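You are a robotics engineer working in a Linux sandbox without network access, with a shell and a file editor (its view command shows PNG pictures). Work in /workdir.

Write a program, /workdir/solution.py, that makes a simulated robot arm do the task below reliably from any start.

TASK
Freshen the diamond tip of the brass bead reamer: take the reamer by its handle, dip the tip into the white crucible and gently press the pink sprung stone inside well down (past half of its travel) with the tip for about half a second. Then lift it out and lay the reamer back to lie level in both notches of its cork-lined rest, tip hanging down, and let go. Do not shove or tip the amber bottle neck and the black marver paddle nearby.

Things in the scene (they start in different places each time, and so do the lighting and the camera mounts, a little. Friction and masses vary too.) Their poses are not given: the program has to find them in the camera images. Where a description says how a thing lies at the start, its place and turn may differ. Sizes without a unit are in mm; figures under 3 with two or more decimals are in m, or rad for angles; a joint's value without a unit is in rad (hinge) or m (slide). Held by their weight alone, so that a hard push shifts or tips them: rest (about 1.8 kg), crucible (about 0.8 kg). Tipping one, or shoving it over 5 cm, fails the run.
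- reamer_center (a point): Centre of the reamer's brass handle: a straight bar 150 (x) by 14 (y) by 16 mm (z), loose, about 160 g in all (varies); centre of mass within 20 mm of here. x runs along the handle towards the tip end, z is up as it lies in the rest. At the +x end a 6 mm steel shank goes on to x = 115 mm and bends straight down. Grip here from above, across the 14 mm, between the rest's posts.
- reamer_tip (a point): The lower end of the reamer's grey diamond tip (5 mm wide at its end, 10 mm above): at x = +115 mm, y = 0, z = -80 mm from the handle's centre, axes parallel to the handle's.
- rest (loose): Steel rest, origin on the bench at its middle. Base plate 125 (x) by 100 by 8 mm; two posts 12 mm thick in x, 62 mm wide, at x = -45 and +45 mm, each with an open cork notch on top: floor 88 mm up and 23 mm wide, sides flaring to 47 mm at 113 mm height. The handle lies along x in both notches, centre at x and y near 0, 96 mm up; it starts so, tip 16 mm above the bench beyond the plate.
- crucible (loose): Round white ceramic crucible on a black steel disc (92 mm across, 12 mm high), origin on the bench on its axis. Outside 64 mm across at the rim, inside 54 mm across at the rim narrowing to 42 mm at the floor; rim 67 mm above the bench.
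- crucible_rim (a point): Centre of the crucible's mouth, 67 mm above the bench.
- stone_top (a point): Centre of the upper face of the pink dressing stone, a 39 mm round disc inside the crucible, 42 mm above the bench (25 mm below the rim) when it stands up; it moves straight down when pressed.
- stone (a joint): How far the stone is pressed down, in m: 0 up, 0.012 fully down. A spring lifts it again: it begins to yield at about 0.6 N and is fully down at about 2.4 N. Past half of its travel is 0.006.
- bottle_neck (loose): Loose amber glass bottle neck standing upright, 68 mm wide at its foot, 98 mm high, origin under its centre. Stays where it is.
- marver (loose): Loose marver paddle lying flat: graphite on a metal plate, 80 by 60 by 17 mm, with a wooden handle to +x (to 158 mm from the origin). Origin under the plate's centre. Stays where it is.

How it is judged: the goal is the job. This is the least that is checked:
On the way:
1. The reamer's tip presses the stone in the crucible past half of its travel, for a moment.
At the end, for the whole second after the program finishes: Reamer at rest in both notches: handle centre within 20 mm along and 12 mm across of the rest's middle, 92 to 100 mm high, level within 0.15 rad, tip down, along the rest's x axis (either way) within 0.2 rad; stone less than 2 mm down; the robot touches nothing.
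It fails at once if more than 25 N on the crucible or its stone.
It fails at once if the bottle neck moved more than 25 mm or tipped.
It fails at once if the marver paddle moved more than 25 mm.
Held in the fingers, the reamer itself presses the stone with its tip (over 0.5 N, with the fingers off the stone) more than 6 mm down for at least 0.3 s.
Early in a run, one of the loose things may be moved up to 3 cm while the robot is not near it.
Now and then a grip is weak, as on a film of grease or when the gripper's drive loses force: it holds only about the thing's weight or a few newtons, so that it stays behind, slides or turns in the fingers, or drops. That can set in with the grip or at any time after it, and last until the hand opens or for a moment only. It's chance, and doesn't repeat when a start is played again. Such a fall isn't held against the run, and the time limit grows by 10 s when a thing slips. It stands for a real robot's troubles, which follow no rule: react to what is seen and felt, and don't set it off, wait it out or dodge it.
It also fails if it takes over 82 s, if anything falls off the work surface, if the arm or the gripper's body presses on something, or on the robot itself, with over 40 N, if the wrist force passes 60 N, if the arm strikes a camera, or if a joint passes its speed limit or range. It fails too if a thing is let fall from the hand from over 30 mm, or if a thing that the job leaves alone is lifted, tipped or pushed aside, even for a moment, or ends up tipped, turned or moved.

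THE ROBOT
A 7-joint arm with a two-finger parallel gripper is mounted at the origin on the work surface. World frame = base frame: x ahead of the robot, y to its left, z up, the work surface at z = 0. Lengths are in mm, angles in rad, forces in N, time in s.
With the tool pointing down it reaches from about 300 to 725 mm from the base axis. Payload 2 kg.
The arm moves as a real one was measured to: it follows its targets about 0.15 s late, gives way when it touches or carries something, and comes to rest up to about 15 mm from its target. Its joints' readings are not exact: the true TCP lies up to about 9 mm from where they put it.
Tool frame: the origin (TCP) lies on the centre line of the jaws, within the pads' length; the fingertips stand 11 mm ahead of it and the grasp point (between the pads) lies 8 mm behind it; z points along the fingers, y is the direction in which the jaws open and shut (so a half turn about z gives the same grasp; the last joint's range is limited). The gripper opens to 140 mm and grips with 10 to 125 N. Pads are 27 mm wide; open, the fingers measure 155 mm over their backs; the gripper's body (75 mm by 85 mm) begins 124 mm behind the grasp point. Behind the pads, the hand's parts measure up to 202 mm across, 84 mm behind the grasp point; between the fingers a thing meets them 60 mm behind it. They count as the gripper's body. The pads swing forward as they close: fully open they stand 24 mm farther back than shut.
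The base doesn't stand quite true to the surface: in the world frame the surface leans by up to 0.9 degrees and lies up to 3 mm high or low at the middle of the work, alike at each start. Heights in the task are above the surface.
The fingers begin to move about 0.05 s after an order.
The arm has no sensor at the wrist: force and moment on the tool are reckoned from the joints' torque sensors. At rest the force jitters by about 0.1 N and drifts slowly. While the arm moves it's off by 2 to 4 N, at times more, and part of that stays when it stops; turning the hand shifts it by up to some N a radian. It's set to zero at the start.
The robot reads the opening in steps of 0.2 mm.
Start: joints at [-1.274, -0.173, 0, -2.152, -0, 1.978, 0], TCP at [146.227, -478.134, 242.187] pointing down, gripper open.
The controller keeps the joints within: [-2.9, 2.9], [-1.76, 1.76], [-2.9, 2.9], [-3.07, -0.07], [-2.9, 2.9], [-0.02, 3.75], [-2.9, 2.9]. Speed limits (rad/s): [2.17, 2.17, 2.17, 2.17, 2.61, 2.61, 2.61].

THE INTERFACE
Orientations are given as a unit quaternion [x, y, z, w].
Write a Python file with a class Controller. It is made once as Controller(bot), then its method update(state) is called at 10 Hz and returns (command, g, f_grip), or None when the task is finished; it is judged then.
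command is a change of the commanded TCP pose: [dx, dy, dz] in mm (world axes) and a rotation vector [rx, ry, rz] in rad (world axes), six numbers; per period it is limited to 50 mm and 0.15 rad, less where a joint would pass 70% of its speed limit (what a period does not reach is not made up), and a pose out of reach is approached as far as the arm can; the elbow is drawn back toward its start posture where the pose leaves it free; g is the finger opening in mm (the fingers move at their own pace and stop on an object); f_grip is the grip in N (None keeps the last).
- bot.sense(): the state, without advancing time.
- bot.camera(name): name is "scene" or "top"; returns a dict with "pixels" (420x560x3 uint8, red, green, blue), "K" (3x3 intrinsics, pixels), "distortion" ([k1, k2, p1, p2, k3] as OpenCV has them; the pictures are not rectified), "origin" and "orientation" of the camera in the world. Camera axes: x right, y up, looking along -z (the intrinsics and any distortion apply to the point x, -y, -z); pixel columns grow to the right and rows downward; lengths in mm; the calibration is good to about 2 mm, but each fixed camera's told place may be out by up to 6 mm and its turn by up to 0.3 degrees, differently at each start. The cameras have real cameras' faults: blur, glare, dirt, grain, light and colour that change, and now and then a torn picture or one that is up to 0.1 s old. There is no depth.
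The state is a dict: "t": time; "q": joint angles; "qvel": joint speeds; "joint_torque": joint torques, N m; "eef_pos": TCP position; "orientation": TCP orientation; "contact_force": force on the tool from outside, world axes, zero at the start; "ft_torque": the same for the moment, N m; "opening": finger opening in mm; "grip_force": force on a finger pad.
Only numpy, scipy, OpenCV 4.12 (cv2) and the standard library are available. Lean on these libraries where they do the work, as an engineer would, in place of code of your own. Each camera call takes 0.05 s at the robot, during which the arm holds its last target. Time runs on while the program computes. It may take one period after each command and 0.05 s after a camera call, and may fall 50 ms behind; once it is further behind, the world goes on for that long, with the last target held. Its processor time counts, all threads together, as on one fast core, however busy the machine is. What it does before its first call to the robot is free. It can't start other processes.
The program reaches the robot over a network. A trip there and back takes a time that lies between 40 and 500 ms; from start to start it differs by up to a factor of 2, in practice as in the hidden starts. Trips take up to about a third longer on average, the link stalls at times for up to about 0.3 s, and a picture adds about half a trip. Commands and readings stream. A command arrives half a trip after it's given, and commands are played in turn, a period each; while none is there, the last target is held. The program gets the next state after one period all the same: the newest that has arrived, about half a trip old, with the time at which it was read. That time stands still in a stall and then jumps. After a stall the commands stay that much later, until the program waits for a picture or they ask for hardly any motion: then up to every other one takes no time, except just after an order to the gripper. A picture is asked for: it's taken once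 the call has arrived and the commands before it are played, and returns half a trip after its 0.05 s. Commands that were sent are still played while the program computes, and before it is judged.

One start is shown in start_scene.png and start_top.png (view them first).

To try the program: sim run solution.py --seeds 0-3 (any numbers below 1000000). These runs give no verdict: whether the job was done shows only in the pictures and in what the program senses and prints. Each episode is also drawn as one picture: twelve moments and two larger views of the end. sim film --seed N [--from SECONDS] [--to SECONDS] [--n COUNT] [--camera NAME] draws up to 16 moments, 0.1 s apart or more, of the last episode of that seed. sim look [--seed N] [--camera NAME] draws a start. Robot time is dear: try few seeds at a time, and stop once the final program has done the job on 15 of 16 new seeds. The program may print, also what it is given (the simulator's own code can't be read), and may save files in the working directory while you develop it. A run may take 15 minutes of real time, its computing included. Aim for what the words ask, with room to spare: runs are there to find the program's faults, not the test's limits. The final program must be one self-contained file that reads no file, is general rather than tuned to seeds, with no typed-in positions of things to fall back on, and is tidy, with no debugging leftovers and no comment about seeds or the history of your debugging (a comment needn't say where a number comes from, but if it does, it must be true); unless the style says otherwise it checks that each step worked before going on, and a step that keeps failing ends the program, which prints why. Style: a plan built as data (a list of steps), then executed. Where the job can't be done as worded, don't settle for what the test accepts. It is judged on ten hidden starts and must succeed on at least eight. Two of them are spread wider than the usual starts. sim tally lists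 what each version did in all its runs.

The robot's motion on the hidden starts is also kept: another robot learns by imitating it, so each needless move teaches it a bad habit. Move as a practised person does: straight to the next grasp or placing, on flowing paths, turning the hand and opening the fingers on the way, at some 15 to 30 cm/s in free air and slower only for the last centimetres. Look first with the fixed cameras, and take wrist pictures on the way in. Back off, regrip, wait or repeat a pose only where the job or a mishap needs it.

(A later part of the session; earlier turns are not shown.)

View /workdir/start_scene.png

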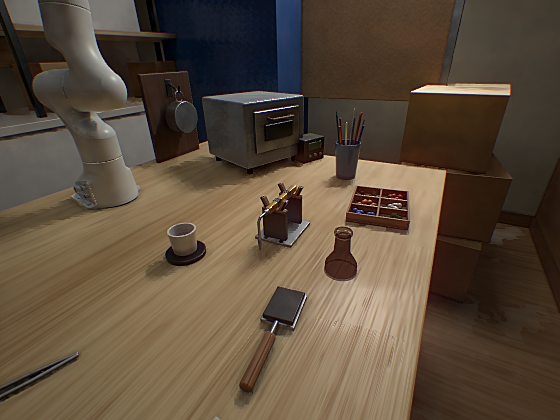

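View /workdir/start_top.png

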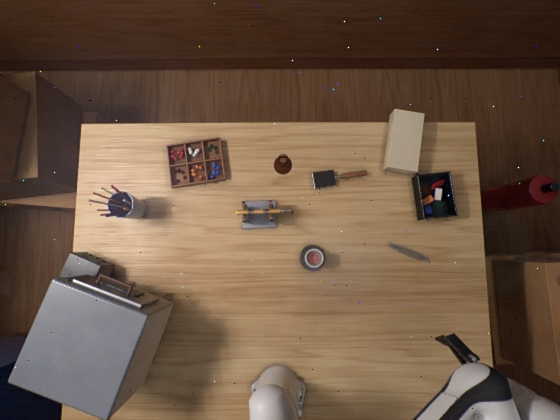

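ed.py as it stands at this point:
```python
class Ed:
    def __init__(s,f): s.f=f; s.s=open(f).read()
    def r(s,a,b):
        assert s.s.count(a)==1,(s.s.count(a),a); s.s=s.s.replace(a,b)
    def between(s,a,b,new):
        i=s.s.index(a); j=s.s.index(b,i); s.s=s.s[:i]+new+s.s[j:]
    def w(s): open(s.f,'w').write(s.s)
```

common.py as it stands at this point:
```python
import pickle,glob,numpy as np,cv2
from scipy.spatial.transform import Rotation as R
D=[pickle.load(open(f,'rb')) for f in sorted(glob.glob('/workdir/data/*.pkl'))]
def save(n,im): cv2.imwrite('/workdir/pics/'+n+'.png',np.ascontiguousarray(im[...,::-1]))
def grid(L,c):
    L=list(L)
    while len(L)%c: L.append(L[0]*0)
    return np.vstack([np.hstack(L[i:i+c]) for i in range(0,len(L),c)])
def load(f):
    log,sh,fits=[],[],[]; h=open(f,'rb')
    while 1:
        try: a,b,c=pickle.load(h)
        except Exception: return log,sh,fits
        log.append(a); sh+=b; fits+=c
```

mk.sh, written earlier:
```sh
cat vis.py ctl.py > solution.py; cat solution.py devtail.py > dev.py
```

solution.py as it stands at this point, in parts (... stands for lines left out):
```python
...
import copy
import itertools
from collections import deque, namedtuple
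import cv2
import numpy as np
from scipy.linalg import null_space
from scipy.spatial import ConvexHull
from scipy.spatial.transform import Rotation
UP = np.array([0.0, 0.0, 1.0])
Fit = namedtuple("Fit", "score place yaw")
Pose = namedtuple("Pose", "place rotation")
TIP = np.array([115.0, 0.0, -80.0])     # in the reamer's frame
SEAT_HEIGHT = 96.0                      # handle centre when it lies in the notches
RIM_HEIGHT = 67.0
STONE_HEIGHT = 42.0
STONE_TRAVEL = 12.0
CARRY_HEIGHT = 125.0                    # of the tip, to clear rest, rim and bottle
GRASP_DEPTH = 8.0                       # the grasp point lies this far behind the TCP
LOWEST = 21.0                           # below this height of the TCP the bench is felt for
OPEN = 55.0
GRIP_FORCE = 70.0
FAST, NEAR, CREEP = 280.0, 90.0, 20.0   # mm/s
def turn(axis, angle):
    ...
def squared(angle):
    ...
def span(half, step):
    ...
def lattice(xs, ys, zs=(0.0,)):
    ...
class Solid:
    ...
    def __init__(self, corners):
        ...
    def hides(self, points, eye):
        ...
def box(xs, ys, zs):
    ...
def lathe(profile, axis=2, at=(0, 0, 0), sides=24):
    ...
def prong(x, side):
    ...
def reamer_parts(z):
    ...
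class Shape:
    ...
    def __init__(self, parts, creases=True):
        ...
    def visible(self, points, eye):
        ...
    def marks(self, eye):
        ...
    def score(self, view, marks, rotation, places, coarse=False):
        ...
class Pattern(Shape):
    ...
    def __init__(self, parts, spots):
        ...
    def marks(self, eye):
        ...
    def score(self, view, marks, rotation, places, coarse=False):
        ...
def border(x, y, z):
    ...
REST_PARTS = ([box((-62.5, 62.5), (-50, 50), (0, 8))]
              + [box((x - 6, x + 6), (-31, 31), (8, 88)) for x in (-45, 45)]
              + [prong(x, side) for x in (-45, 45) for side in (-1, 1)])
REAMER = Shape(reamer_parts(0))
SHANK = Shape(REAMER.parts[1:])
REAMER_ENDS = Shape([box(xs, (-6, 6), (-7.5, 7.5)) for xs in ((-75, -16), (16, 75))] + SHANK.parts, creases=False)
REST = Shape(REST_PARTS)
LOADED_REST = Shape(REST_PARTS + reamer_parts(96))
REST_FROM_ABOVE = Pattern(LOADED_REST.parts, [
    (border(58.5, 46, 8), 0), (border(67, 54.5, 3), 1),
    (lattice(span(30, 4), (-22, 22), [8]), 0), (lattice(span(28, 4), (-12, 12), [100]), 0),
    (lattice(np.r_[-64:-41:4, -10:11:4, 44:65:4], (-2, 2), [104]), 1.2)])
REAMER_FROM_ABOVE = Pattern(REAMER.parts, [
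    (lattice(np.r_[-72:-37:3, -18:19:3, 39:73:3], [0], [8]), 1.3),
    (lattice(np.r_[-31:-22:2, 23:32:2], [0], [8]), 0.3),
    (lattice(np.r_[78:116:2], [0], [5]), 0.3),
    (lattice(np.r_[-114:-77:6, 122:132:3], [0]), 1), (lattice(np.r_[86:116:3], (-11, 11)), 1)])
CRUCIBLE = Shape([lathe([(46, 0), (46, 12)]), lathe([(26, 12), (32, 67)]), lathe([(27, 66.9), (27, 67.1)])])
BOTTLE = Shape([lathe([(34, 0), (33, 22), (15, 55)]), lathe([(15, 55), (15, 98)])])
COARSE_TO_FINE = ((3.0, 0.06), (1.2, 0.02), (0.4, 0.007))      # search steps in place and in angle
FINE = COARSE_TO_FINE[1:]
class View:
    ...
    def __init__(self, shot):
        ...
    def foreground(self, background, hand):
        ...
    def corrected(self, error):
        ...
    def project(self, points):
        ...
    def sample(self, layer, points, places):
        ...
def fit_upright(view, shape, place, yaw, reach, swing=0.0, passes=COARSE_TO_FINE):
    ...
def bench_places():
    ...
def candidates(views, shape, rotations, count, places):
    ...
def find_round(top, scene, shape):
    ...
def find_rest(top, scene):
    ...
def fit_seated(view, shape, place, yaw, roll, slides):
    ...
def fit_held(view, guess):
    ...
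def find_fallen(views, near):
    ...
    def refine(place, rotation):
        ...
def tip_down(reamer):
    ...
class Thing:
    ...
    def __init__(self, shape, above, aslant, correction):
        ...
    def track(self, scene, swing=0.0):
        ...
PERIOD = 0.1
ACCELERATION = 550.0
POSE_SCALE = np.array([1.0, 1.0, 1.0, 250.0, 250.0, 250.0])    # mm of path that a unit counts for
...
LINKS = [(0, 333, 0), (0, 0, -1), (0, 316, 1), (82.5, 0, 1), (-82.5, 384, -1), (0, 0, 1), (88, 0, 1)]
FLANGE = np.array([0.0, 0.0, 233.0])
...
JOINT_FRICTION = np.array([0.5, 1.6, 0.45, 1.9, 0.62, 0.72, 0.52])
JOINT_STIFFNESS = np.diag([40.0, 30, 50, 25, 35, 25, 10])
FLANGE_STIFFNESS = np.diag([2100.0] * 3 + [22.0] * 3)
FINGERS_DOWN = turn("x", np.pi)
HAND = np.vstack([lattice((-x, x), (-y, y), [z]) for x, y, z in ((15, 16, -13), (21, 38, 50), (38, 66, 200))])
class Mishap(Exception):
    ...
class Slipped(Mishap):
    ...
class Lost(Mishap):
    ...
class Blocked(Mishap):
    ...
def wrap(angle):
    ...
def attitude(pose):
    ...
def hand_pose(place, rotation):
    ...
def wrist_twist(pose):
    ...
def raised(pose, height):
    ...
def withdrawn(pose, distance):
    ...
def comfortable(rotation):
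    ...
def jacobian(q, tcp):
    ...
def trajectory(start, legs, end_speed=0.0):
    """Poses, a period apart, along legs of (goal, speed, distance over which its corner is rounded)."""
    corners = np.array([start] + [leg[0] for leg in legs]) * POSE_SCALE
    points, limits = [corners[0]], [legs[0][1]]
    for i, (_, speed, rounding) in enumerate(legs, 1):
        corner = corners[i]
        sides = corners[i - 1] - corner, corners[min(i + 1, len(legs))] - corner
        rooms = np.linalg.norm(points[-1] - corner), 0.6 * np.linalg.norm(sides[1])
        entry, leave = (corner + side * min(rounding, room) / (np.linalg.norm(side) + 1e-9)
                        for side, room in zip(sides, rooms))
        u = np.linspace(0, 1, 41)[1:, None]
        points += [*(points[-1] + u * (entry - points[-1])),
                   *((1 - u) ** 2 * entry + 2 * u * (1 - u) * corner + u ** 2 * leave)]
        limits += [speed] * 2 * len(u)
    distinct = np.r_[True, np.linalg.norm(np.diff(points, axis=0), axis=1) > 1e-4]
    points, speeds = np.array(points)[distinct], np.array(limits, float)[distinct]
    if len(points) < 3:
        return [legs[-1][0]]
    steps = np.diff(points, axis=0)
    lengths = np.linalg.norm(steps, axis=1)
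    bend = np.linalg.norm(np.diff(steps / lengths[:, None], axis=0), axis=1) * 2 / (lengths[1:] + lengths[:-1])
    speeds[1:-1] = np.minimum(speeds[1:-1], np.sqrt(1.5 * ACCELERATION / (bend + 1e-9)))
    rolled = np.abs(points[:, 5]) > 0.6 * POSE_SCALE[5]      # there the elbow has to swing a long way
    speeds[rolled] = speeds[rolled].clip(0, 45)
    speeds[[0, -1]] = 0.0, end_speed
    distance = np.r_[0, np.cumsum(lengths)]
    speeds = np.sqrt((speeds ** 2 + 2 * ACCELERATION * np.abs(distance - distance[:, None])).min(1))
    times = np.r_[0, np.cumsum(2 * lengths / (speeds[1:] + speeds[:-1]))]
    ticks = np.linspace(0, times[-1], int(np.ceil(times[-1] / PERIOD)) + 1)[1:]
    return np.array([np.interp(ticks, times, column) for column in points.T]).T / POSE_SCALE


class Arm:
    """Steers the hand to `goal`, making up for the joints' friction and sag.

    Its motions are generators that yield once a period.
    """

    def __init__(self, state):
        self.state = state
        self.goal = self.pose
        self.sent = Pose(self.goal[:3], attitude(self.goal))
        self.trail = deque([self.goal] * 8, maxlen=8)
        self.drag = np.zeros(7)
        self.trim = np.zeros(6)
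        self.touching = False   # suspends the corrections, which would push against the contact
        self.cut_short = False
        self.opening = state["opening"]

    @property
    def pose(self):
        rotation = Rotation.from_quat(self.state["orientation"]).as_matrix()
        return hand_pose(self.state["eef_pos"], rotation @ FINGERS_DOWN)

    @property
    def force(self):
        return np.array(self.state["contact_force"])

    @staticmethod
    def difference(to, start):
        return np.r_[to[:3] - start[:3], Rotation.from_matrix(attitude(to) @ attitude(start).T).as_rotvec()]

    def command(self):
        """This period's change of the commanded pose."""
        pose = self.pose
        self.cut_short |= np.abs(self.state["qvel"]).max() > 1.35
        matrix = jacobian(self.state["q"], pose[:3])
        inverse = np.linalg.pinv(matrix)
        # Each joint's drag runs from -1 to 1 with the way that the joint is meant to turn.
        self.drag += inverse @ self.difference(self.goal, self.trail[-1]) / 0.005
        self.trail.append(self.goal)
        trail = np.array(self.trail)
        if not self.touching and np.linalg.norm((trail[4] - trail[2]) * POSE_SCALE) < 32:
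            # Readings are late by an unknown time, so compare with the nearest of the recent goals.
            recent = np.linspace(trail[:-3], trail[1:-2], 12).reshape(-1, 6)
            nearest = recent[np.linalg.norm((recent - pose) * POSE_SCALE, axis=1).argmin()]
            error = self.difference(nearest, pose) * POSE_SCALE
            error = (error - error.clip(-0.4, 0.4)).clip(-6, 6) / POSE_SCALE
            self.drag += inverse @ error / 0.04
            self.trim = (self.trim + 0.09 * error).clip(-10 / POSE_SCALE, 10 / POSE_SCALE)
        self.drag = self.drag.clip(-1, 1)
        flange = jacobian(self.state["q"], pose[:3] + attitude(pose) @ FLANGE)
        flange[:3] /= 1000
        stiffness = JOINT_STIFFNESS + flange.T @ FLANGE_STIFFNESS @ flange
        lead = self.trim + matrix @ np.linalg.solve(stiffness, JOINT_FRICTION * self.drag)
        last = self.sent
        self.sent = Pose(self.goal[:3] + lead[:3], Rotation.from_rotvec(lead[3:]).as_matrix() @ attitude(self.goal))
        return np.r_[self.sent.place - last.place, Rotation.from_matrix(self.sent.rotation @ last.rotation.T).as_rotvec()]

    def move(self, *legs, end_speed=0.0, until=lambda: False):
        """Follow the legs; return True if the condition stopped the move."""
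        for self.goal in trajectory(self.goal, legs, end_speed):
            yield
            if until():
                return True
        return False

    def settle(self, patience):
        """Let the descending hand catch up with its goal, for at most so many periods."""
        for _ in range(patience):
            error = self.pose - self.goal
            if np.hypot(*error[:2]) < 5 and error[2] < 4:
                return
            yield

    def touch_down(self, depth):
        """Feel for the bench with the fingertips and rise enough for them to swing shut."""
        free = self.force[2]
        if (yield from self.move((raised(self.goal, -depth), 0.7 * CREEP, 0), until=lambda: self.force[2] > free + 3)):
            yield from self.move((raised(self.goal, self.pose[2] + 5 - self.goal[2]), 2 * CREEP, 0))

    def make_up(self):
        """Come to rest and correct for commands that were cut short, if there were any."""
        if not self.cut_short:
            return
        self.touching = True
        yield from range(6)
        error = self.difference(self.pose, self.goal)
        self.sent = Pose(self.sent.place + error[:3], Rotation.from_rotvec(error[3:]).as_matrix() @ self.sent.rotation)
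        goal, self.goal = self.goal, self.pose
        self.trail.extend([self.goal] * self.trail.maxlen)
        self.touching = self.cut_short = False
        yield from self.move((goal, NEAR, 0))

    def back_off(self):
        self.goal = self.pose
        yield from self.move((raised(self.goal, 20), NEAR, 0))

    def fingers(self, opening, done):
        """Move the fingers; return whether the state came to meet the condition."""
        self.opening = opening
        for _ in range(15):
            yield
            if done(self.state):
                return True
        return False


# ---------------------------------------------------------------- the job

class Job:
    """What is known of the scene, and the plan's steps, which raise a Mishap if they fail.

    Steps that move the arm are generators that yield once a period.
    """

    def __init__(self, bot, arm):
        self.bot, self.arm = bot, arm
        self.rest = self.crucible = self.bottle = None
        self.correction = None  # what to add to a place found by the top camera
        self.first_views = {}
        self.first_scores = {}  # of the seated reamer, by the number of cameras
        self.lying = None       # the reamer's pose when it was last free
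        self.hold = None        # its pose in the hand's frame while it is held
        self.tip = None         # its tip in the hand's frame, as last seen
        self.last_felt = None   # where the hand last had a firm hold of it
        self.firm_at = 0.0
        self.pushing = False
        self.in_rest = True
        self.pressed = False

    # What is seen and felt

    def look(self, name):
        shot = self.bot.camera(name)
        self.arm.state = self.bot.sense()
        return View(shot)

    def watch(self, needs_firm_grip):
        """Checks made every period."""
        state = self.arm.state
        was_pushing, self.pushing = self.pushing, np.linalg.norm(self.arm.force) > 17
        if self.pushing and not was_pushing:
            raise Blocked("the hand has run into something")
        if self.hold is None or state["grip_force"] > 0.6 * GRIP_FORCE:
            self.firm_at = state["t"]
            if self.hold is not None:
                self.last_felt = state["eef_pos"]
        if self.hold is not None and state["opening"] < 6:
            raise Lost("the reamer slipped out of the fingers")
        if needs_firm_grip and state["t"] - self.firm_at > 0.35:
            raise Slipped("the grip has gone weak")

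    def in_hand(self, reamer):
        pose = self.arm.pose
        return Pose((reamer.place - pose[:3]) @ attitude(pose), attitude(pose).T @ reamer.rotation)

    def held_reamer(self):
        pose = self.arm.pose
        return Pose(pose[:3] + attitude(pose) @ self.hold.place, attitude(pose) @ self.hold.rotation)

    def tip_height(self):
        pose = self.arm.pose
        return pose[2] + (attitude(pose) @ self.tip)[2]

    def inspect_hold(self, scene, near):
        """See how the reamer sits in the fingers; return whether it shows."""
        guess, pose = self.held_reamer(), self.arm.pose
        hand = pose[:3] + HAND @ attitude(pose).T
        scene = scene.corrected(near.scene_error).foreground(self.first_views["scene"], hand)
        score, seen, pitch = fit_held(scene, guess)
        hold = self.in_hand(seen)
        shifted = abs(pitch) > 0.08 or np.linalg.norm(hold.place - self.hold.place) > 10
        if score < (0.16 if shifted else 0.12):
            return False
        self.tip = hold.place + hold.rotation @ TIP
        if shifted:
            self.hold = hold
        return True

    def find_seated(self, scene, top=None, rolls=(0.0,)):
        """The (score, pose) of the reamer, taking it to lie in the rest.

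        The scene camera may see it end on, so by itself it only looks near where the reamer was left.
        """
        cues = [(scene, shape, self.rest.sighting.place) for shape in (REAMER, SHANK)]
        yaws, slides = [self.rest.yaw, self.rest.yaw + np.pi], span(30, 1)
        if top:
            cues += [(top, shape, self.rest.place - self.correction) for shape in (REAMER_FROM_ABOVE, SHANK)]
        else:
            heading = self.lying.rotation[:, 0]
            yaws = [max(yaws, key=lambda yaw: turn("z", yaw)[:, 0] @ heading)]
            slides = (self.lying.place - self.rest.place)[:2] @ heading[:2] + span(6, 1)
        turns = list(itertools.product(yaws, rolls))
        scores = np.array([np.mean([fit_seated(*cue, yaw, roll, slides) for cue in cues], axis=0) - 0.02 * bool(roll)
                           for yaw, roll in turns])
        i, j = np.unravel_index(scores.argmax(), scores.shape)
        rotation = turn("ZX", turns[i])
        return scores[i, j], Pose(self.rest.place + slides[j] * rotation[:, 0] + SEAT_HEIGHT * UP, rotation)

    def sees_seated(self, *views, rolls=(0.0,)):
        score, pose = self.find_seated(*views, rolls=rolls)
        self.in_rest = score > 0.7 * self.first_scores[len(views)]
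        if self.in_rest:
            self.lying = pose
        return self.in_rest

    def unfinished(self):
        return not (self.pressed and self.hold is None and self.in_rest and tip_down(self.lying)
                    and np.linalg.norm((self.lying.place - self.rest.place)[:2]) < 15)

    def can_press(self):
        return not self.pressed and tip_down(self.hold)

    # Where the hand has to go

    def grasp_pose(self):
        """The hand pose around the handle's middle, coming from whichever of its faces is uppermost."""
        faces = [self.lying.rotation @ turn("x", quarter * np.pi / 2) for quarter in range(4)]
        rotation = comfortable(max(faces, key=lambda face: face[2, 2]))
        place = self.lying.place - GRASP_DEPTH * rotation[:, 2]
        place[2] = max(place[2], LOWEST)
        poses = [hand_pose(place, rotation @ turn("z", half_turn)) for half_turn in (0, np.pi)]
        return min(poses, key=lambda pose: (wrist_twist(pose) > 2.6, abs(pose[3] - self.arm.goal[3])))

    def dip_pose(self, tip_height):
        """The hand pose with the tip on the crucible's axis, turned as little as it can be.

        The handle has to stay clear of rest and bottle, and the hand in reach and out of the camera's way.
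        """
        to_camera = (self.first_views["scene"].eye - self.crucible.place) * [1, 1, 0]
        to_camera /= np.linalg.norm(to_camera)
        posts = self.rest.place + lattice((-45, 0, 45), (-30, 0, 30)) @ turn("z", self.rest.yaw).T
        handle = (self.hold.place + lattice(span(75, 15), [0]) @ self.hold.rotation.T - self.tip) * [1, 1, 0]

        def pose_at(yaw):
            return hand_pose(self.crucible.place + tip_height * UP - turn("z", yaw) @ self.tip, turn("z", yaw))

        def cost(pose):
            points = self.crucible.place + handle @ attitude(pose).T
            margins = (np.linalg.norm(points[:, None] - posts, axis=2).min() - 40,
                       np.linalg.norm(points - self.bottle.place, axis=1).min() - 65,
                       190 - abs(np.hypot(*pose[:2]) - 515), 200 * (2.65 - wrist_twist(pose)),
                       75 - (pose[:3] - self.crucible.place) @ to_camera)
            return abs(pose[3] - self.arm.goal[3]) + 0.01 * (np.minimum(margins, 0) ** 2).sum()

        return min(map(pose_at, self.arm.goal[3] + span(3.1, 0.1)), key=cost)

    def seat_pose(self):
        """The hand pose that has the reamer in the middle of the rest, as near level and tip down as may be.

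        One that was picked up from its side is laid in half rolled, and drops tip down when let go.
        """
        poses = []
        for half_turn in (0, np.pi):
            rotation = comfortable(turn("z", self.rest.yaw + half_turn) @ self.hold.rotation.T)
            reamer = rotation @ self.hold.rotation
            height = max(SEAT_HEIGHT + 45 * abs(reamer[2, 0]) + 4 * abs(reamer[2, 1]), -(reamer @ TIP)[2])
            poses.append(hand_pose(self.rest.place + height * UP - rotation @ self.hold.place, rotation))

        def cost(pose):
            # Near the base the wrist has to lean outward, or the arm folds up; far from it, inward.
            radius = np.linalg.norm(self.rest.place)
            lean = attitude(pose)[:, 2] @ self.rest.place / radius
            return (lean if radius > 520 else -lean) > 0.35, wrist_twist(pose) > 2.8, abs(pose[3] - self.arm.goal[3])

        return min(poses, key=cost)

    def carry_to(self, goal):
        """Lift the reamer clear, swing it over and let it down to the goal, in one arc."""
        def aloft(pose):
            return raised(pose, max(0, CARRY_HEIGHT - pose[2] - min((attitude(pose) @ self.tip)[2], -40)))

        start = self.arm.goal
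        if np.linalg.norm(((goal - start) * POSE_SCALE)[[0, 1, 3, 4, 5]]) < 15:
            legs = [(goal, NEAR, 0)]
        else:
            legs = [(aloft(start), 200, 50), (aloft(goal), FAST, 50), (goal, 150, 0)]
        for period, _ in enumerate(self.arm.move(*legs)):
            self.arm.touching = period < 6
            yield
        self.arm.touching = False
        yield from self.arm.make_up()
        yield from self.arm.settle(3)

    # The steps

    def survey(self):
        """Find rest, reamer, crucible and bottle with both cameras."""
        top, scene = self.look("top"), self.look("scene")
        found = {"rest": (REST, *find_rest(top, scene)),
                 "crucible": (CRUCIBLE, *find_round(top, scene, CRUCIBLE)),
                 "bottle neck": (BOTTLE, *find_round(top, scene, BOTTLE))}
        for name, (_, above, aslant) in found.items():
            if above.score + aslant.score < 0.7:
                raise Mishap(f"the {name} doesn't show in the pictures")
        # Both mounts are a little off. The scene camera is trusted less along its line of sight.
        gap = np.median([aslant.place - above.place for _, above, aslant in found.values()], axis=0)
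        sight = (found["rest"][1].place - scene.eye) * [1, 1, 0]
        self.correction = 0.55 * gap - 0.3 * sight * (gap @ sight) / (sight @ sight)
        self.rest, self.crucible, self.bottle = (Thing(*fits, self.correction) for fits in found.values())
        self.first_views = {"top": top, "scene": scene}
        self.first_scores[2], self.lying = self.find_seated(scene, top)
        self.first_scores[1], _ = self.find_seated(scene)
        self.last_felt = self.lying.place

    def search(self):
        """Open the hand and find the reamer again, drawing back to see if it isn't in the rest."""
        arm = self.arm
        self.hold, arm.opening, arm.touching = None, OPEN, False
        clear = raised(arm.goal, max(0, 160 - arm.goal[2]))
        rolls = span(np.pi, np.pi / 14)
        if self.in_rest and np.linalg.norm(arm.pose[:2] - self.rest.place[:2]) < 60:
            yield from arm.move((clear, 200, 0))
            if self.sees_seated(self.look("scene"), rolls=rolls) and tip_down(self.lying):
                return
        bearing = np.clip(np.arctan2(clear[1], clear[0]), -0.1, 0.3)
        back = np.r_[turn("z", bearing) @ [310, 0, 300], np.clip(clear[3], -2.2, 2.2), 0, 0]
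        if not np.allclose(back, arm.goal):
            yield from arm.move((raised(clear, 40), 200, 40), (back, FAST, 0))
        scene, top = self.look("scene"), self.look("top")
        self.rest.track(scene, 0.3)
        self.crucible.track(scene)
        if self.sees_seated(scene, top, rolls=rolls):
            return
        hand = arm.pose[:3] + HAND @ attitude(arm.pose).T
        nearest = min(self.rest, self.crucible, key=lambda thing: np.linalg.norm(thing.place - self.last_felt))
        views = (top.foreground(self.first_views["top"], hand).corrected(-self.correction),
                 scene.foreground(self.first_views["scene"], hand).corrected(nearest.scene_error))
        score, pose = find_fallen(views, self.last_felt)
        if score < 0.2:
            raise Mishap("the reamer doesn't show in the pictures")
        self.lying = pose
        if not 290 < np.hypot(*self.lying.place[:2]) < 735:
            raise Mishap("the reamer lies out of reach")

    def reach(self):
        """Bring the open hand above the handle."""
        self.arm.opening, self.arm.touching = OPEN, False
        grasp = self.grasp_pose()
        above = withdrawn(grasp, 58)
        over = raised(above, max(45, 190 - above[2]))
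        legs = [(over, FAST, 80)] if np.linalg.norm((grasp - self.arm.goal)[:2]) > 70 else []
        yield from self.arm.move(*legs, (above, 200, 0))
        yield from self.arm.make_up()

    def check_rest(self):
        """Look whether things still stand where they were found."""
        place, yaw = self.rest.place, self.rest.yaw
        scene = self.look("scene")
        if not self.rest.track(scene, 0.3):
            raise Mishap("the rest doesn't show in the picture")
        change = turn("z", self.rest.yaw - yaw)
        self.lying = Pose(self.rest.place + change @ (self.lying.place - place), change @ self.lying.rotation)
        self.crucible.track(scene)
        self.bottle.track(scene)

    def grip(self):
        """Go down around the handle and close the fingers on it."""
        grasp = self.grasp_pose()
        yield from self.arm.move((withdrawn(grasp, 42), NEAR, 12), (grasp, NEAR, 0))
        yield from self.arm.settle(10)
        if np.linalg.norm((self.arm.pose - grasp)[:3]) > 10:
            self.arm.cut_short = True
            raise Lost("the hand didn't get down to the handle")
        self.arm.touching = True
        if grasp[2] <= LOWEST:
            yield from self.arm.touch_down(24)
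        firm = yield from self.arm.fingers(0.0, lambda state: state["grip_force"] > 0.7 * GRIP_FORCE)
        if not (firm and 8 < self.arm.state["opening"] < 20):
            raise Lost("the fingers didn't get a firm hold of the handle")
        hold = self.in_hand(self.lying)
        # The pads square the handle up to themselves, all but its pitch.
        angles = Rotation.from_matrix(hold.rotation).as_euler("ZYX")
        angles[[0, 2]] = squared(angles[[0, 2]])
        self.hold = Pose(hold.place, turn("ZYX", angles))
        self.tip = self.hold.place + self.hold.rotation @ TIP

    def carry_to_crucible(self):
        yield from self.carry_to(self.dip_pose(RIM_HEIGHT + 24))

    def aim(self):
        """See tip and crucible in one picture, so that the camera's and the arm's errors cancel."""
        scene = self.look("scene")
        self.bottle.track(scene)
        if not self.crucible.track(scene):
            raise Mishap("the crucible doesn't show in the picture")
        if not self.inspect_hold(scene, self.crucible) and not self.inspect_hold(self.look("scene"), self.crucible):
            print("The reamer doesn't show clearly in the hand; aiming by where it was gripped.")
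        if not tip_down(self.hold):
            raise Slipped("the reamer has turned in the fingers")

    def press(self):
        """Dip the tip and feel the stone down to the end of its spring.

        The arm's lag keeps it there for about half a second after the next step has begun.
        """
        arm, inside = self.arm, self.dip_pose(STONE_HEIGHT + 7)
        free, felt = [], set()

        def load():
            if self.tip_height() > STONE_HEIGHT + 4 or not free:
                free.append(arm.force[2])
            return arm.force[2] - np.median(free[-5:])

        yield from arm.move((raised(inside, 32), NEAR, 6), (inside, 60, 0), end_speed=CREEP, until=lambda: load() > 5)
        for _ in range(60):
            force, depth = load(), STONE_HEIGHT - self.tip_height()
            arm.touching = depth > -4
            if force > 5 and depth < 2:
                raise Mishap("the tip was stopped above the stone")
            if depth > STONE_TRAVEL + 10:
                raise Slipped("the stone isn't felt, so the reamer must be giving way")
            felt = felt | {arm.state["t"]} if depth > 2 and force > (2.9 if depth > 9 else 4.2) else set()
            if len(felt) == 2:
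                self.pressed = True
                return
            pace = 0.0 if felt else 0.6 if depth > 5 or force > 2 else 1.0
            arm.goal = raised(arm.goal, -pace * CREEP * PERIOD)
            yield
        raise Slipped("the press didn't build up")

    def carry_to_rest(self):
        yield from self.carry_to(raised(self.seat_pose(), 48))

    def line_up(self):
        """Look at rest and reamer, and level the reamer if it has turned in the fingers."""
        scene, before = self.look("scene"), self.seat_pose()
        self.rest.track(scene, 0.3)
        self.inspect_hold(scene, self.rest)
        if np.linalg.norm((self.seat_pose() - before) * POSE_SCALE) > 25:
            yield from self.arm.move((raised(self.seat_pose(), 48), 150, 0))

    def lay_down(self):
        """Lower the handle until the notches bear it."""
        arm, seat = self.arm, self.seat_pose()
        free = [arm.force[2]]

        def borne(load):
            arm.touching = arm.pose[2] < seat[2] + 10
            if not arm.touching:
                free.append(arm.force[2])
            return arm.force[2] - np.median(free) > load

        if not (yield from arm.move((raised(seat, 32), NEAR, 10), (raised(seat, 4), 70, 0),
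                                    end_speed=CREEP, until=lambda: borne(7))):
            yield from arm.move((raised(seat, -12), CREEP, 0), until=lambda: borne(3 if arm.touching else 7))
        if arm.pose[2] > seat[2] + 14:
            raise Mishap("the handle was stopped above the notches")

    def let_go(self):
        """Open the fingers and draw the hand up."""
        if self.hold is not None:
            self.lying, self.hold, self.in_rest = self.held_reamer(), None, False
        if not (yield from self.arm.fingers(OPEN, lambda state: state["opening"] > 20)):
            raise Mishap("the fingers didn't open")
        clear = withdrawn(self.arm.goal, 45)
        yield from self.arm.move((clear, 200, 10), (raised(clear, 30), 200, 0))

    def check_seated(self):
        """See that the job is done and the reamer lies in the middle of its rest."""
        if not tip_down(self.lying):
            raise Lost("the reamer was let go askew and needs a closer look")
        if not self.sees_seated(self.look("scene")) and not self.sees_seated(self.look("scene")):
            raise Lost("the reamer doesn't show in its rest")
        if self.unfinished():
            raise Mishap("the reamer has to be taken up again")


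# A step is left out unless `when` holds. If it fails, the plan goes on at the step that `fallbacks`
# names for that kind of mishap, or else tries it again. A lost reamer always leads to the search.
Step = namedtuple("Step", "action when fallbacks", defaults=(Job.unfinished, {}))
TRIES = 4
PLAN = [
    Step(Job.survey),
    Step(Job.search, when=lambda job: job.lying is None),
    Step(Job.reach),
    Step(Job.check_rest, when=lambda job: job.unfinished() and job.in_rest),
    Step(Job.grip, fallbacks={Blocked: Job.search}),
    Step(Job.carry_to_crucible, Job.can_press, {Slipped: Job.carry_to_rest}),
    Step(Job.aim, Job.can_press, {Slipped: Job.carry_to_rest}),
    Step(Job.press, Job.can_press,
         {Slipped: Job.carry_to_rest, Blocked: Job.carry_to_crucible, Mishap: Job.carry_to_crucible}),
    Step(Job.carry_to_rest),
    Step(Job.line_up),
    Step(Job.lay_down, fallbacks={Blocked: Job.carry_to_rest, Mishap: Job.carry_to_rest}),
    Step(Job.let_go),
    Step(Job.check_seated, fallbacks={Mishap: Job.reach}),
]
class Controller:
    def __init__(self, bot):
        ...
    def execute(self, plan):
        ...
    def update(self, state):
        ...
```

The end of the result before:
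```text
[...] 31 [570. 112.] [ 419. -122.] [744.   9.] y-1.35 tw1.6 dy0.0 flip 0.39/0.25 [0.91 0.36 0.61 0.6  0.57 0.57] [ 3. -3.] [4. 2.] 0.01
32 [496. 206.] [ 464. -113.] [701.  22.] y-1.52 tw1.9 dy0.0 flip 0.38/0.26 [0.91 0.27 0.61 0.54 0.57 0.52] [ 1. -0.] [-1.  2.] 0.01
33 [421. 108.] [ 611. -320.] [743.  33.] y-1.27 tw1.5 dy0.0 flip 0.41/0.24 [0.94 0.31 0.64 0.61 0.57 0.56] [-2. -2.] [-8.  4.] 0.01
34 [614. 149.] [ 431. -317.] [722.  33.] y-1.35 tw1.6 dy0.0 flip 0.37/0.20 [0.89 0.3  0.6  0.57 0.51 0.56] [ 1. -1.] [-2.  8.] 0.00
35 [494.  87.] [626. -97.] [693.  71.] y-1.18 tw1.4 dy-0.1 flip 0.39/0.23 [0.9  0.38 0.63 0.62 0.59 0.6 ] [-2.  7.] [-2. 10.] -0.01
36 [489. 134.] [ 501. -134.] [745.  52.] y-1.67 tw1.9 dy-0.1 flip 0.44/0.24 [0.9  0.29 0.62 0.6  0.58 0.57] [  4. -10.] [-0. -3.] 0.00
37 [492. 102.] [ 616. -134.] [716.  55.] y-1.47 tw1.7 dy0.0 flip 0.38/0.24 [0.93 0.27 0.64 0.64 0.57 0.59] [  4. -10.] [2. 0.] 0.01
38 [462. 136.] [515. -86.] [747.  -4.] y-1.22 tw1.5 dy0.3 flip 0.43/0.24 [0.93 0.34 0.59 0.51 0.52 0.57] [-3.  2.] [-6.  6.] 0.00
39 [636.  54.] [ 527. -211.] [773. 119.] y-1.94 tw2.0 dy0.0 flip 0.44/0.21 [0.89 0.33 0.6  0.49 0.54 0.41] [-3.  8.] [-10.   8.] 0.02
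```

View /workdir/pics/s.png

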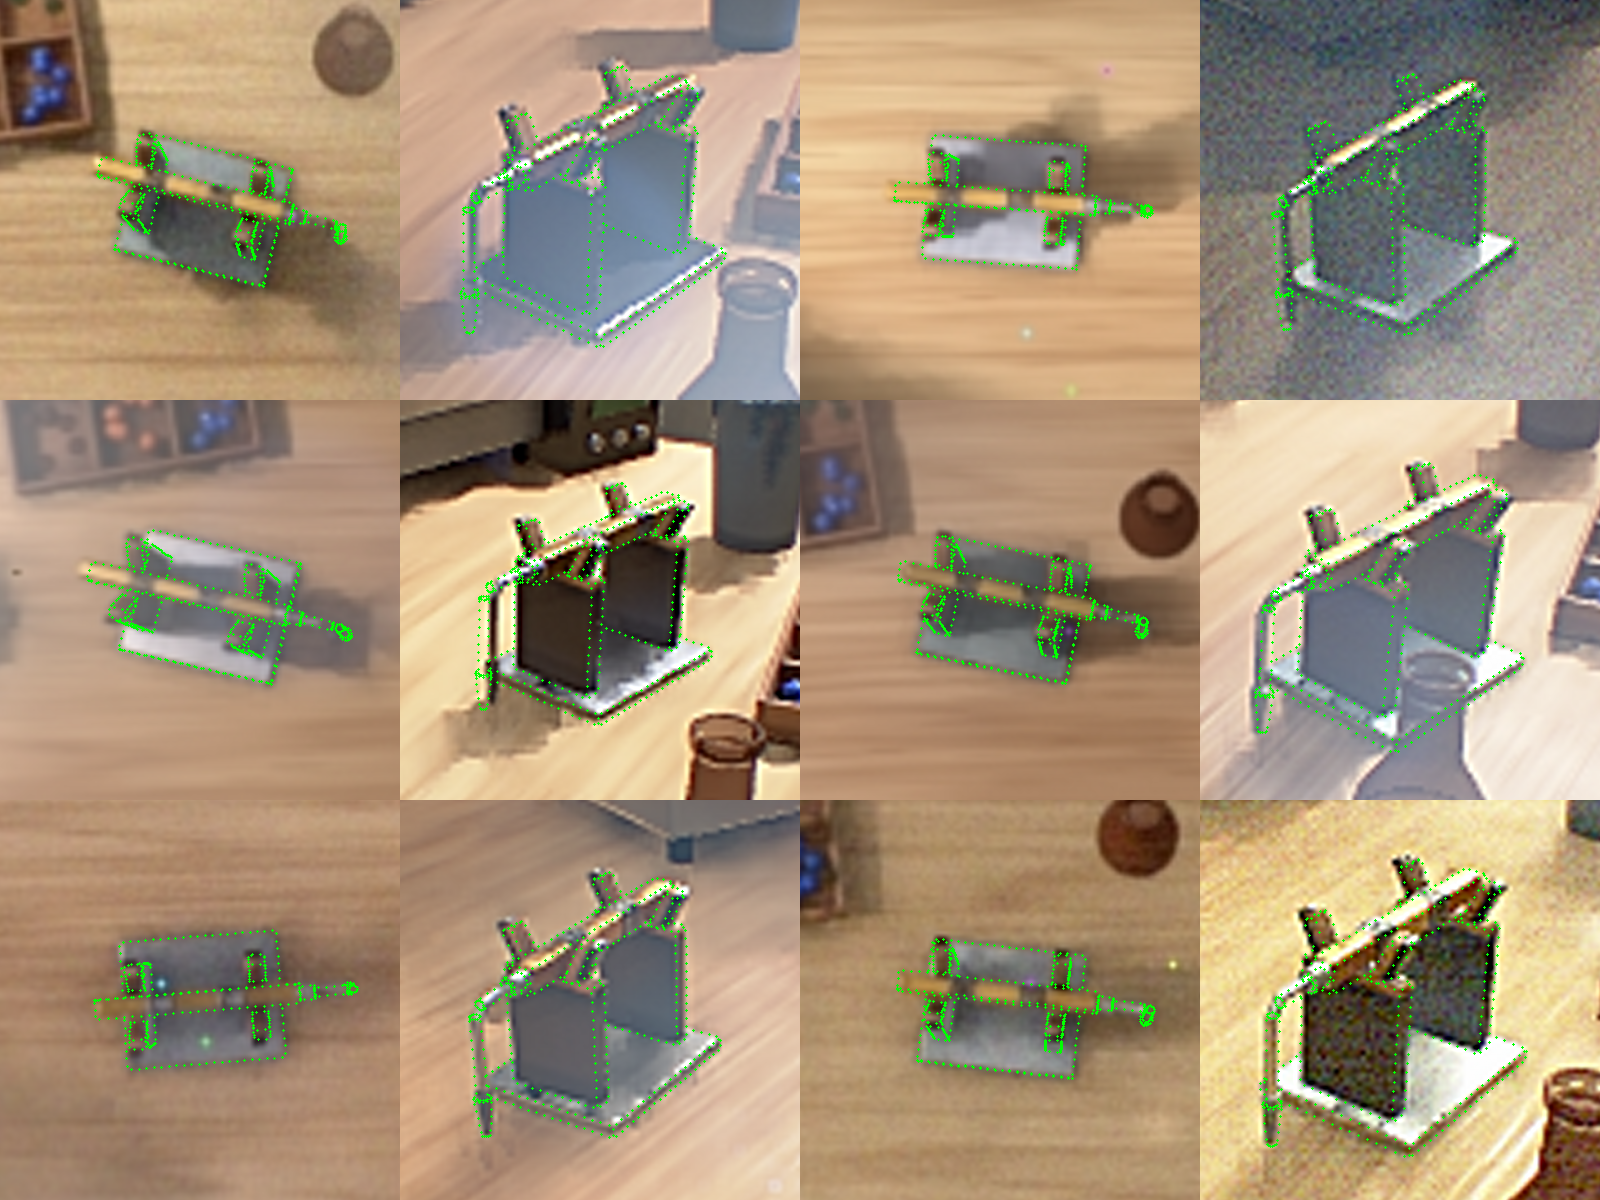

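```bash
cd /workdir; python3 - <<'E'
from ed import Ed
e=Ed('ctl.py')
e.r("withdrawn(grasp, 42), NEAR, 12)","withdrawn(grasp, 48), NEAR, 10)")
e.r("(raised(seat, 32), NEAR, 10)","(raised(seat, 36), NEAR, 10)")
e.r("if score < 0.2:","if score < 0.22:")
e.r("                self.pressed = True\n","                self.pressed = True\n                print(f\"{arm.state['t']:.1f} s: the stone is down about {depth:.0f} mm, under {force:.1f} N.\")\n")
e.r('''            self.firm_at = state["t"]
            if self.hold is not None:
                self.last_felt = state["eef_pos"]
        if self.hold is not None and state["opening"] < 6:''','''            self.firm_at, self.last_felt = state["t"], state["eef_pos"]
        if state["opening"] < 6:''')
e.r('''        if self.hold is None or state["grip_force"]''','''        if self.hold is None:
            self.firm_at = state["t"]
            return
        if state["grip_force"]''')
e.r("when=lambda job: job.lying is None","when=lambda job: not job.in_rest")
e.w()
e=Ed('vis.py')
e.r("LOADED_REST = Shape(REST_PARTS + reamer_parts(96))\n",""); e.r("Pattern(LOADED_REST.parts,","Pattern(REST_PARTS + reamer_parts(SEAT_HEIGHT),")
e.w()
E
sh mk.sh; python3 - <<'E'
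from common import *
from solution import *
log,sh,_=load(glob.glob('logs/*496001*')[0])
class B:
    def sense(s): return sh[0][3]
    def camera(s,n): return sh[n=='scene'][2]
j=Controller(B()).job; j.survey()
print(j.sees_seated(View(sh[-2][2]),View(sh[-1][2]),rolls=span(np.pi,np.pi/14)),R.from_matrix(j.lying.rotation).as_euler('ZYX'))
E
sed -n '1,50p;250,640p' solution.py; awk 'length>120' solution.py
```

```text
True [-1.84495559  0.          0.        ]
"""Freshen a bead reamer's tip on the sprung stone in a crucible, then lay it back in its rest.

Things are found by fitting models of their shapes to the two fixed cameras' pictures. The job
is the list PLAN at the end of the file. Lengths are in mm, angles in rad, forces in N.
"""
import copy
import itertools
from collections import deque, namedtuple

import cv2
import numpy as np
from scipy.linalg import null_space
from scipy.spatial import ConvexHull
from scipy.spatial.transform import Rotation

UP = np.array([0.0, 0.0, 1.0])
Fit = namedtuple("Fit", "score place yaw")
Pose = namedtuple("Pose", "place rotation")

TIP = np.array([115.0, 0.0, -80.0])     # in the reamer's frame
SEAT_HEIGHT = 96.0                      # handle centre when it lies in the notches
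RIM_HEIGHT = 67.0
STONE_HEIGHT = 42.0
STONE_TRAVEL = 12.0
CARRY_HEIGHT = 125.0                    # of the tip, to clear rest, rim and bottle
GRASP_DEPTH = 8.0                       # the grasp point lies this far behind the TCP
LOWEST = 21.0                           # below this height of the TCP the bench is felt for
OPEN = 55.0
GRIP_FORCE = 70.0
FAST, NEAR, CREEP = 280.0, 90.0, 20.0   # mm/s


def turn(axis, angle):
    return Rotation.from_euler(axis, angle).as_matrix()


def squared(angle):
    """The nearest multiple of a quarter turn."""
    return np.round(angle / (np.pi / 2)) * np.pi / 2


def span(half, step):
    n = int(round(half / step))
    return np.arange(-n, n + 1) * float(step)


def lattice(xs, ys, zs=(0.0,)):
    return np.stack(np.meshgrid(xs, ys, zs, indexing="ij"), -1).reshape(-1, 3).astype(float)


    for view, (i, rotation) in itertools.product(views, enumerate(rotations)):
        marks = shape.marks((view.eye - places.mean(0)) @ rotation)
        skip = max(1, len(marks[0]) // 80)
        scores[i] += shape.score(view, [m[::skip] for m in marks], rotation, places, True)
    which, best = np.argmax(scores, 0), np.max(scores, 0)
    found = []
    for _ in range(count):
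        i = best.argmax()
        found.append((places[i], which[i]))
        best[np.linalg.norm(places - places[i], axis=1) < 25] = -1
    return found


def find_round(top, scene, shape):
    """A round thing's fits in the top and the scene picture."""
    guesses = candidates([top], shape, [np.eye(3)], 3, bench_places())
    fits = [fit_upright(top, shape, place, 0.0, 9) for place, _ in guesses]
    pairs = [(fit, fit_upright(scene, shape, fit.place, 0.0, 27)) for fit in fits]
    return max(pairs, key=lambda pair: pair[0].score + pair[1].score)


def find_rest(top, scene):
    """The rest's fits in the top and the scene picture; its yaw may point either way."""
    yaws = np.arange(20) * np.pi / 20
    guesses = candidates([top], REST_FROM_ABOVE, [turn("z", yaw) for yaw in yaws], 3, bench_places())
    fits = [fit_upright(top, REST_FROM_ABOVE, place, yaws[i], 18, 0.12) for place, i in guesses]
    pairs = [(fit, fit_upright(scene, REST, fit.place, fit.yaw, 33, 0.06)) for fit in fits]
    return max(pairs, key=lambda pair: pair[0].score + pair[1].score)


def fit_seated(view, shape, place, yaw, roll, slides):
    """Scores of the reamer lying in a rest at this place, for each slide along the notches."""
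    rotation = turn("ZX", [yaw, roll])
    seat = place + SEAT_HEIGHT * UP
    places = seat + lattice(slides, span(4, 1)) @ turn("z", yaw).T
    scores = shape.score(view, shape.marks((view.eye - seat) @ rotation), rotation, places)
    return scores.reshape(len(slides), -1).max(1)


def fit_held(view, guess):
    """The (score, pose, pitch) of a reamer that may have slid or pitched between the pads."""
    # One picture gives no depth: search only the two likeliest directions that do show in it.
    spread = guess.rotation * [5.0, 2.5, 3.0]
    basis = spread @ null_space(np.linalg.solve(spread, guess.place - view.eye)[None])
    basis = np.linalg.qr(basis)[0]
    place, pitch, reach, swing = guess.place, 0.0, 27, 1.4
    for step, pitch_step in ((3.0, 0.05), (1.2, 0.015), (0.5, 0.006)):
        marks = REAMER_ENDS.marks((view.eye - place) @ guess.rotation @ turn("y", pitch))
        places = place + lattice(span(reach, step), span(reach, step))[:, :2] @ basis.T
        pitches = pitch + span(swing, pitch_step)
        scores = np.array([REAMER_ENDS.score(view, marks, guess.rotation @ turn("y", a), places, step > 2)
                           for a in pitches])
        doubt = 0.001 * np.linalg.norm(places - guess.place, axis=1) + 0.05 * np.abs(pitches).clip(0, 0.4)[:, None]
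        i, j = np.unravel_index((scores - doubt).argmax(), scores.shape)
        place, pitch, reach, swing = places[j], pitches[i], 1.7 * step, 1.7 * pitch_step
    return float(scores[i, j]), Pose(place, guess.rotation @ turn("y", pitch)), pitch


def find_fallen(views, near):
    """The (score, pose) of a reamer that lies on the bench or leans on something, near a place."""
    def refine(place, rotation):
        for step, angle in [(4.0, 0.1)] * 4 + [(2.0, 0.04)] * 3 + [(0.8, 0.015)] * 3:
            places = place + lattice(*[span(step, step)] * 3)
            turns = Rotation.from_rotvec(lattice(*[span(angle, angle)] * 3) * [2.5, 1, 0.6]).as_matrix()
            scores = 0
            for view in views:
                marks = REAMER_ENDS.marks((view.eye - place) @ rotation)
                scores += np.array([REAMER_ENDS.score(view, marks, r, places, step > 1) for r in rotation @ turns])
            i, j = np.unravel_index(scores.argmax(), scores.shape)
            place, rotation = places[j], rotation @ turns[i]
        return scores.max() / len(views), Pose(place, rotation)

    area = bench_places()
    area = area[np.linalg.norm((area - near)[:, :2], axis=1) < 260]
    fits = []
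    for pitch, roll in [(0, np.pi / 2), (0, -np.pi / 2), (0, np.pi), (-0.55, 0), (-0.3, 1.2), (-0.3, -1.2)]:
        rotations = [turn("ZYX", [yaw, pitch, roll]) for yaw in np.arange(56) * np.pi / 28]
        guesses = candidates(views, REAMER_ENDS, rotations, 3, area + (7 - 75 * np.sin(pitch)) * UP)
        fits += [refine(place, rotations[i]) for place, i in guesses]
    score, (place, rotation) = max(fits, key=lambda fit: fit[0])
    yaw, pitch, roll = Rotation.from_matrix(rotation).as_euler("ZYX")
    if place[2] < 15 and abs(pitch) < 0.1:
        place, rotation = np.r_[place[:2], 7], turn("ZYX", [yaw, 0, squared(roll)])
    return score, Pose(place, rotation)


def tip_down(reamer):
    return reamer.rotation[2, 2] > np.cos(0.21)


class Thing:
    """A thing standing on the bench, kept track of with the scene camera."""

    def __init__(self, shape, above, aslant, correction):
        self.shape, self.sighting = shape, aslant
        self.place, self.yaw = above.place + correction, above.yaw
        self.scene_error = aslant.place - self.place

    def track(self, scene, swing=0.0):
        """Follow the thing if it has been moved; return whether it shows in the picture."""
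        last = self.sighting
        unmoved = fit_upright(scene, self.shape, last.place, last.yaw, 0, passes=FINE)
        if unmoved.score > 0.85 * last.score:
            return True
        fit = fit_upright(scene, self.shape, last.place, last.yaw, 45, swing)
        if fit.score > max(0.6 * last.score, 1.2 * unmoved.score):
            self.place, self.yaw = fit.place - self.scene_error, self.yaw + fit.yaw - last.yaw
            self.sighting = fit
            return True
        return unmoved.score > 0.5 * last.score


# ---------------------------------------------------------------- moving

PERIOD = 0.1
ACCELERATION = 550.0
POSE_SCALE = np.array([1.0, 1.0, 1.0, 250.0, 250.0, 250.0])    # mm of path that a unit counts for
# Modified Denavit-Hartenberg rows: link length, offset, twist in quarter turns.
LINKS = [(0, 333, 0), (0, 0, -1), (0, 316, 1), (82.5, 0, 1), (-82.5, 384, -1), (0, 0, 1), (88, 0, 1)]
FLANGE = np.array([0.0, 0.0, 233.0])
# Friction and stiffness (SI units) that reproduce how far the hand stays behind its target.
JOINT_FRICTION = np.array([0.5, 1.6, 0.45, 1.9, 0.62, 0.72, 0.52])
JOINT_STIFFNESS = np.diag([40.0, 30, 50, 25, 35, 25, 10])
FLANGE_STIFFNESS = np.diag([2100.0] * 3 + [22.0] * 3)
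FINGERS_DOWN = turn("x", np.pi)
HAND = np.vstack([lattice((-x, x), (-y, y), [z]) for x, y, z in ((15, 16, -13), (21, 38, 50), (38, 66, 200))])


class Mishap(Exception):
    """A step didn't work."""


class Slipped(Mishap):
    """The reamer is still between the fingers, but not held as it should be."""


class Lost(Mishap):
    """The reamer is not in the fingers and has to be fetched."""


class Blocked(Mishap):
    """The hand has run into something."""


def wrap(angle):
    return (angle + np.pi) % (2 * np.pi) - np.pi


def attitude(pose):
    """The rotation of a hand pose [x, y, z, yaw, pitch, roll]; the identity points the fingers down."""
    return Rotation.from_euler("ZYX", pose[3:]).as_matrix()


def hand_pose(place, rotation):
    """The hand pose, its yaw unwrapped about the middle of the last joint's range."""
    yaw, pitch, roll = Rotation.from_matrix(rotation).as_euler("ZYX")
    bearing = np.arctan2(place[1], place[0])
    return np.r_[place, bearing + wrap(yaw - bearing), pitch, roll]


def wrist_twist(pose):
    """About how far from its middle the last joint stands in this pose."""
    return abs(np.arctan2(pose[1], pose[0]) - pose[3])


def raised(pose, height):
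    return pose + np.r_[height * UP, 0, 0, 0]


def withdrawn(pose, distance):
    """The pose drawn back along the fingers."""
    return pose + np.r_[distance * attitude(pose)[:, 2], 0, 0, 0]


def comfortable(rotation):
    """The hand's rotation with no more pitch and roll than the wrist and the room around it allow."""
    angles = Rotation.from_matrix(rotation).as_euler("ZYX")
    return turn("ZYX", angles.clip([-np.pi, -0.6, -0.75], [np.pi, 0.6, 0.75]))


def jacobian(q, tcp):
    rotation, origin, columns = np.eye(3), np.zeros(3), []
    for (length, offset, twist), angle in zip(LINKS, q):
        origin = origin + length * rotation[:, 0]
        rotation = rotation @ turn("XZ", [twist * np.pi / 2, angle])
        origin = origin + offset * rotation[:, 2]
        columns.append(np.r_[np.cross(rotation[:, 2], tcp - origin), rotation[:, 2]])
    return np.array(columns).T


def trajectory(start, legs, end_speed=0.0):
    """Poses, a period apart, along legs of (goal, speed, distance over which its corner is rounded)."""
    corners = np.array([start] + [leg[0] for leg in legs]) * POSE_SCALE
    points, limits = [corners[0]], [legs[0][1]]
    for i, (_, speed, rounding) in enumerate(legs, 1):
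        corner = corners[i]
        sides = corners[i - 1] - corner, corners[min(i + 1, len(legs))] - corner
        rooms = np.linalg.norm(points[-1] - corner), 0.6 * np.linalg.norm(sides[1])
        entry, leave = (corner + side * min(rounding, room) / (np.linalg.norm(side) + 1e-9)
                        for side, room in zip(sides, rooms))
        u = np.linspace(0, 1, 41)[1:, None]
        points += [*(points[-1] + u * (entry - points[-1])),
                   *((1 - u) ** 2 * entry + 2 * u * (1 - u) * corner + u ** 2 * leave)]
        limits += [speed] * 2 * len(u)
    distinct = np.r_[True, np.linalg.norm(np.diff(points, axis=0), axis=1) > 1e-4]
    points, speeds = np.array(points)[distinct], np.array(limits, float)[distinct]
    if len(points) < 3:
        return [legs[-1][0]]
    steps = np.diff(points, axis=0)
    lengths = np.linalg.norm(steps, axis=1)
    bend = np.linalg.norm(np.diff(steps / lengths[:, None], axis=0), axis=1) * 2 / (lengths[1:] + lengths[:-1])
    speeds[1:-1] = np.minimum(speeds[1:-1], np.sqrt(1.5 * ACCELERATION / (bend + 1e-9)))
    rolled = np.abs(points[:, 5]) > 0.6 * POSE_SCALE[5]      # there the elbow has to swing a long way
    speeds[rolled] = speeds[rolled].clip(0, 45)
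    speeds[[0, -1]] = 0.0, end_speed
    distance = np.r_[0, np.cumsum(lengths)]
    speeds = np.sqrt((speeds ** 2 + 2 * ACCELERATION * np.abs(distance - distance[:, None])).min(1))
    times = np.r_[0, np.cumsum(2 * lengths / (speeds[1:] + speeds[:-1]))]
    ticks = np.linspace(0, times[-1], int(np.ceil(times[-1] / PERIOD)) + 1)[1:]
    return np.array([np.interp(ticks, times, column) for column in points.T]).T / POSE_SCALE


class Arm:
    """Steers the hand to `goal`, making up for the joints' friction and sag.

    Its motions are generators that yield once a period.
    """

    def __init__(self, state):
        self.state = state
        self.goal = self.pose
        self.sent = Pose(self.goal[:3], attitude(self.goal))
        self.trail = deque([self.goal] * 8, maxlen=8)
        self.drag = np.zeros(7)
        self.trim = np.zeros(6)
        self.touching = False   # suspends the corrections, which would push against the contact
        self.cut_short = False
        self.opening = state["opening"]

    @property
    def pose(self):
        rotation = Rotation.from_quat(self.state["orientation"]).as_matrix()
        return hand_pose(self.state["eef_pos"], rotation @ FINGERS_DOWN)

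    @property
    def force(self):
        return np.array(self.state["contact_force"])

    @staticmethod
    def difference(to, start):
        return np.r_[to[:3] - start[:3], Rotation.from_matrix(attitude(to) @ attitude(start).T).as_rotvec()]

    def command(self):
        """This period's change of the commanded pose."""
        pose = self.pose
        self.cut_short |= np.abs(self.state["qvel"]).max() > 1.35
        matrix = jacobian(self.state["q"], pose[:3])
        inverse = np.linalg.pinv(matrix)
        # Each joint's drag runs from -1 to 1 with the way that the joint is meant to turn.
        self.drag += inverse @ self.difference(self.goal, self.trail[-1]) / 0.005
        self.trail.append(self.goal)
        trail = np.array(self.trail)
        if not self.touching and np.linalg.norm((trail[4] - trail[2]) * POSE_SCALE) < 32:
            # Readings are late by an unknown time, so compare with the nearest of the recent goals.
            recent = np.linspace(trail[:-3], trail[1:-2], 12).reshape(-1, 6)
            nearest = recent[np.linalg.norm((recent - pose) * POSE_SCALE, axis=1).argmin()]
            error = self.difference(nearest, pose) * POSE_SCALE
            error = (error - error.clip(-0.4, 0.4)).clip(-6, 6) / POSE_SCALE
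            self.drag += inverse @ error / 0.04
            self.trim = (self.trim + 0.09 * error).clip(-10 / POSE_SCALE, 10 / POSE_SCALE)
        self.drag = self.drag.clip(-1, 1)
        flange = jacobian(self.state["q"], pose[:3] + attitude(pose) @ FLANGE)
        flange[:3] /= 1000
        stiffness = JOINT_STIFFNESS + flange.T @ FLANGE_STIFFNESS @ flange
        lead = self.trim + matrix @ np.linalg.solve(stiffness, JOINT_FRICTION * self.drag)
        last = self.sent
        self.sent = Pose(self.goal[:3] + lead[:3], Rotation.from_rotvec(lead[3:]).as_matrix() @ attitude(self.goal))
        return np.r_[self.sent.place - last.place, Rotation.from_matrix(self.sent.rotation @ last.rotation.T).as_rotvec()]

    def move(self, *legs, end_speed=0.0, until=lambda: False):
        """Follow the legs; return True if the condition stopped the move."""
        for self.goal in trajectory(self.goal, legs, end_speed):
            yield
            if until():
                return True
        return False

    def settle(self, patience):
        """Let the descending hand catch up with its goal, for at most so many periods."""
        for _ in range(patience):
            error = self.pose - self.goal
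            if np.hypot(*error[:2]) < 5 and error[2] < 4:
                return
            yield

    def touch_down(self, depth):
        """Feel for the bench with the fingertips and rise enough for them to swing shut."""
        free = self.force[2]
        if (yield from self.move((raised(self.goal, -depth), 0.7 * CREEP, 0), until=lambda: self.force[2] > free + 3)):
            yield from self.move((raised(self.goal, self.pose[2] + 5 - self.goal[2]), 2 * CREEP, 0))

    def make_up(self):
        """Come to rest and correct for commands that were cut short, if there were any."""
        if not self.cut_short:
            return
        self.touching = True
        yield from range(6)
        error = self.difference(self.pose, self.goal)
        self.sent = Pose(self.sent.place + error[:3], Rotation.from_rotvec(error[3:]).as_matrix() @ self.sent.rotation)
        goal, self.goal = self.goal, self.pose
        self.trail.extend([self.goal] * self.trail.maxlen)
        self.touching = self.cut_short = False
        yield from self.move((goal, NEAR, 0))

    def back_off(self):
        self.goal = self.pose
        yield from self.move((raised(self.goal, 20), NEAR, 0))

    def fingers(self, opening, done):
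        """Move the fingers; return whether the state came to meet the condition."""
        self.opening = opening
        for _ in range(15):
            yield
            if done(self.state):
                return True
        return False


# ---------------------------------------------------------------- the job

class Job:
    """What is known of the scene, and the plan's steps, which raise a Mishap if they fail.

    Steps that move the arm are generators that yield once a period.
    """

    def __init__(self, bot, arm):
        self.bot, self.arm = bot, arm
        self.rest = self.crucible = self.bottle = None
        self.correction = None  # what to add to a place found by the top camera
        self.first_views = {}
        self.first_scores = {}  # of the seated reamer, by the number of cameras
        self.lying = None       # the reamer's pose when it was last free
        self.hold = None        # its pose in the hand's frame while it is held
        self.tip = None         # its tip in the hand's frame, as last seen
        self.last_felt = None   # where the hand last had a firm hold of it
        self.firm_at = 0.0
        self.pushing = False
        self.in_rest = True
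        self.pressed = False

    # What is seen and felt

    def look(self, name):
        shot = self.bot.camera(name)
        self.arm.state = self.bot.sense()
        return View(shot)

    def watch(self, needs_firm_grip):
        """Checks made every period."""
        state = self.arm.state
        was_pushing, self.pushing = self.pushing, np.linalg.norm(self.arm.force) > 17
        if self.pushing and not was_pushing:
            raise Blocked("the hand has run into something")
        if self.hold is None:
            self.firm_at = state["t"]
            return
        if state["grip_force"] > 0.6 * GRIP_FORCE:
            self.firm_at, self.last_felt = state["t"], state["eef_pos"]
        if state["opening"] < 6:
            raise Lost("the reamer slipped out of the fingers")
        if needs_firm_grip and state["t"] - self.firm_at > 0.35:
            raise Slipped("the grip has gone weak")

    def in_hand(self, reamer):
        pose = self.arm.pose
        return Pose((reamer.place - pose[:3]) @ attitude(pose), attitude(pose).T @ reamer.rotation)

    def held_reamer(self):
        pose = self.arm.pose
        return Pose(pose[:3] + attitude(pose) @ self.hold.place, attitude(pose) @ self.hold.rotation)

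    def tip_height(self):
        pose = self.arm.pose
        return pose[2] + (attitude(pose) @ self.tip)[2]

    def inspect_hold(self, scene, near):
        """See how the reamer sits in the fingers; return whether it shows."""
        guess, pose = self.held_reamer(), self.arm.pose
        hand = pose[:3] + HAND @ attitude(pose).T
        scene = scene.corrected(near.scene_error).foreground(self.first_views["scene"], hand)
        return np.r_[self.sent.place - last.place, Rotation.from_matrix(self.sent.rotation @ last.rotation.T).as_rotvec()]
```

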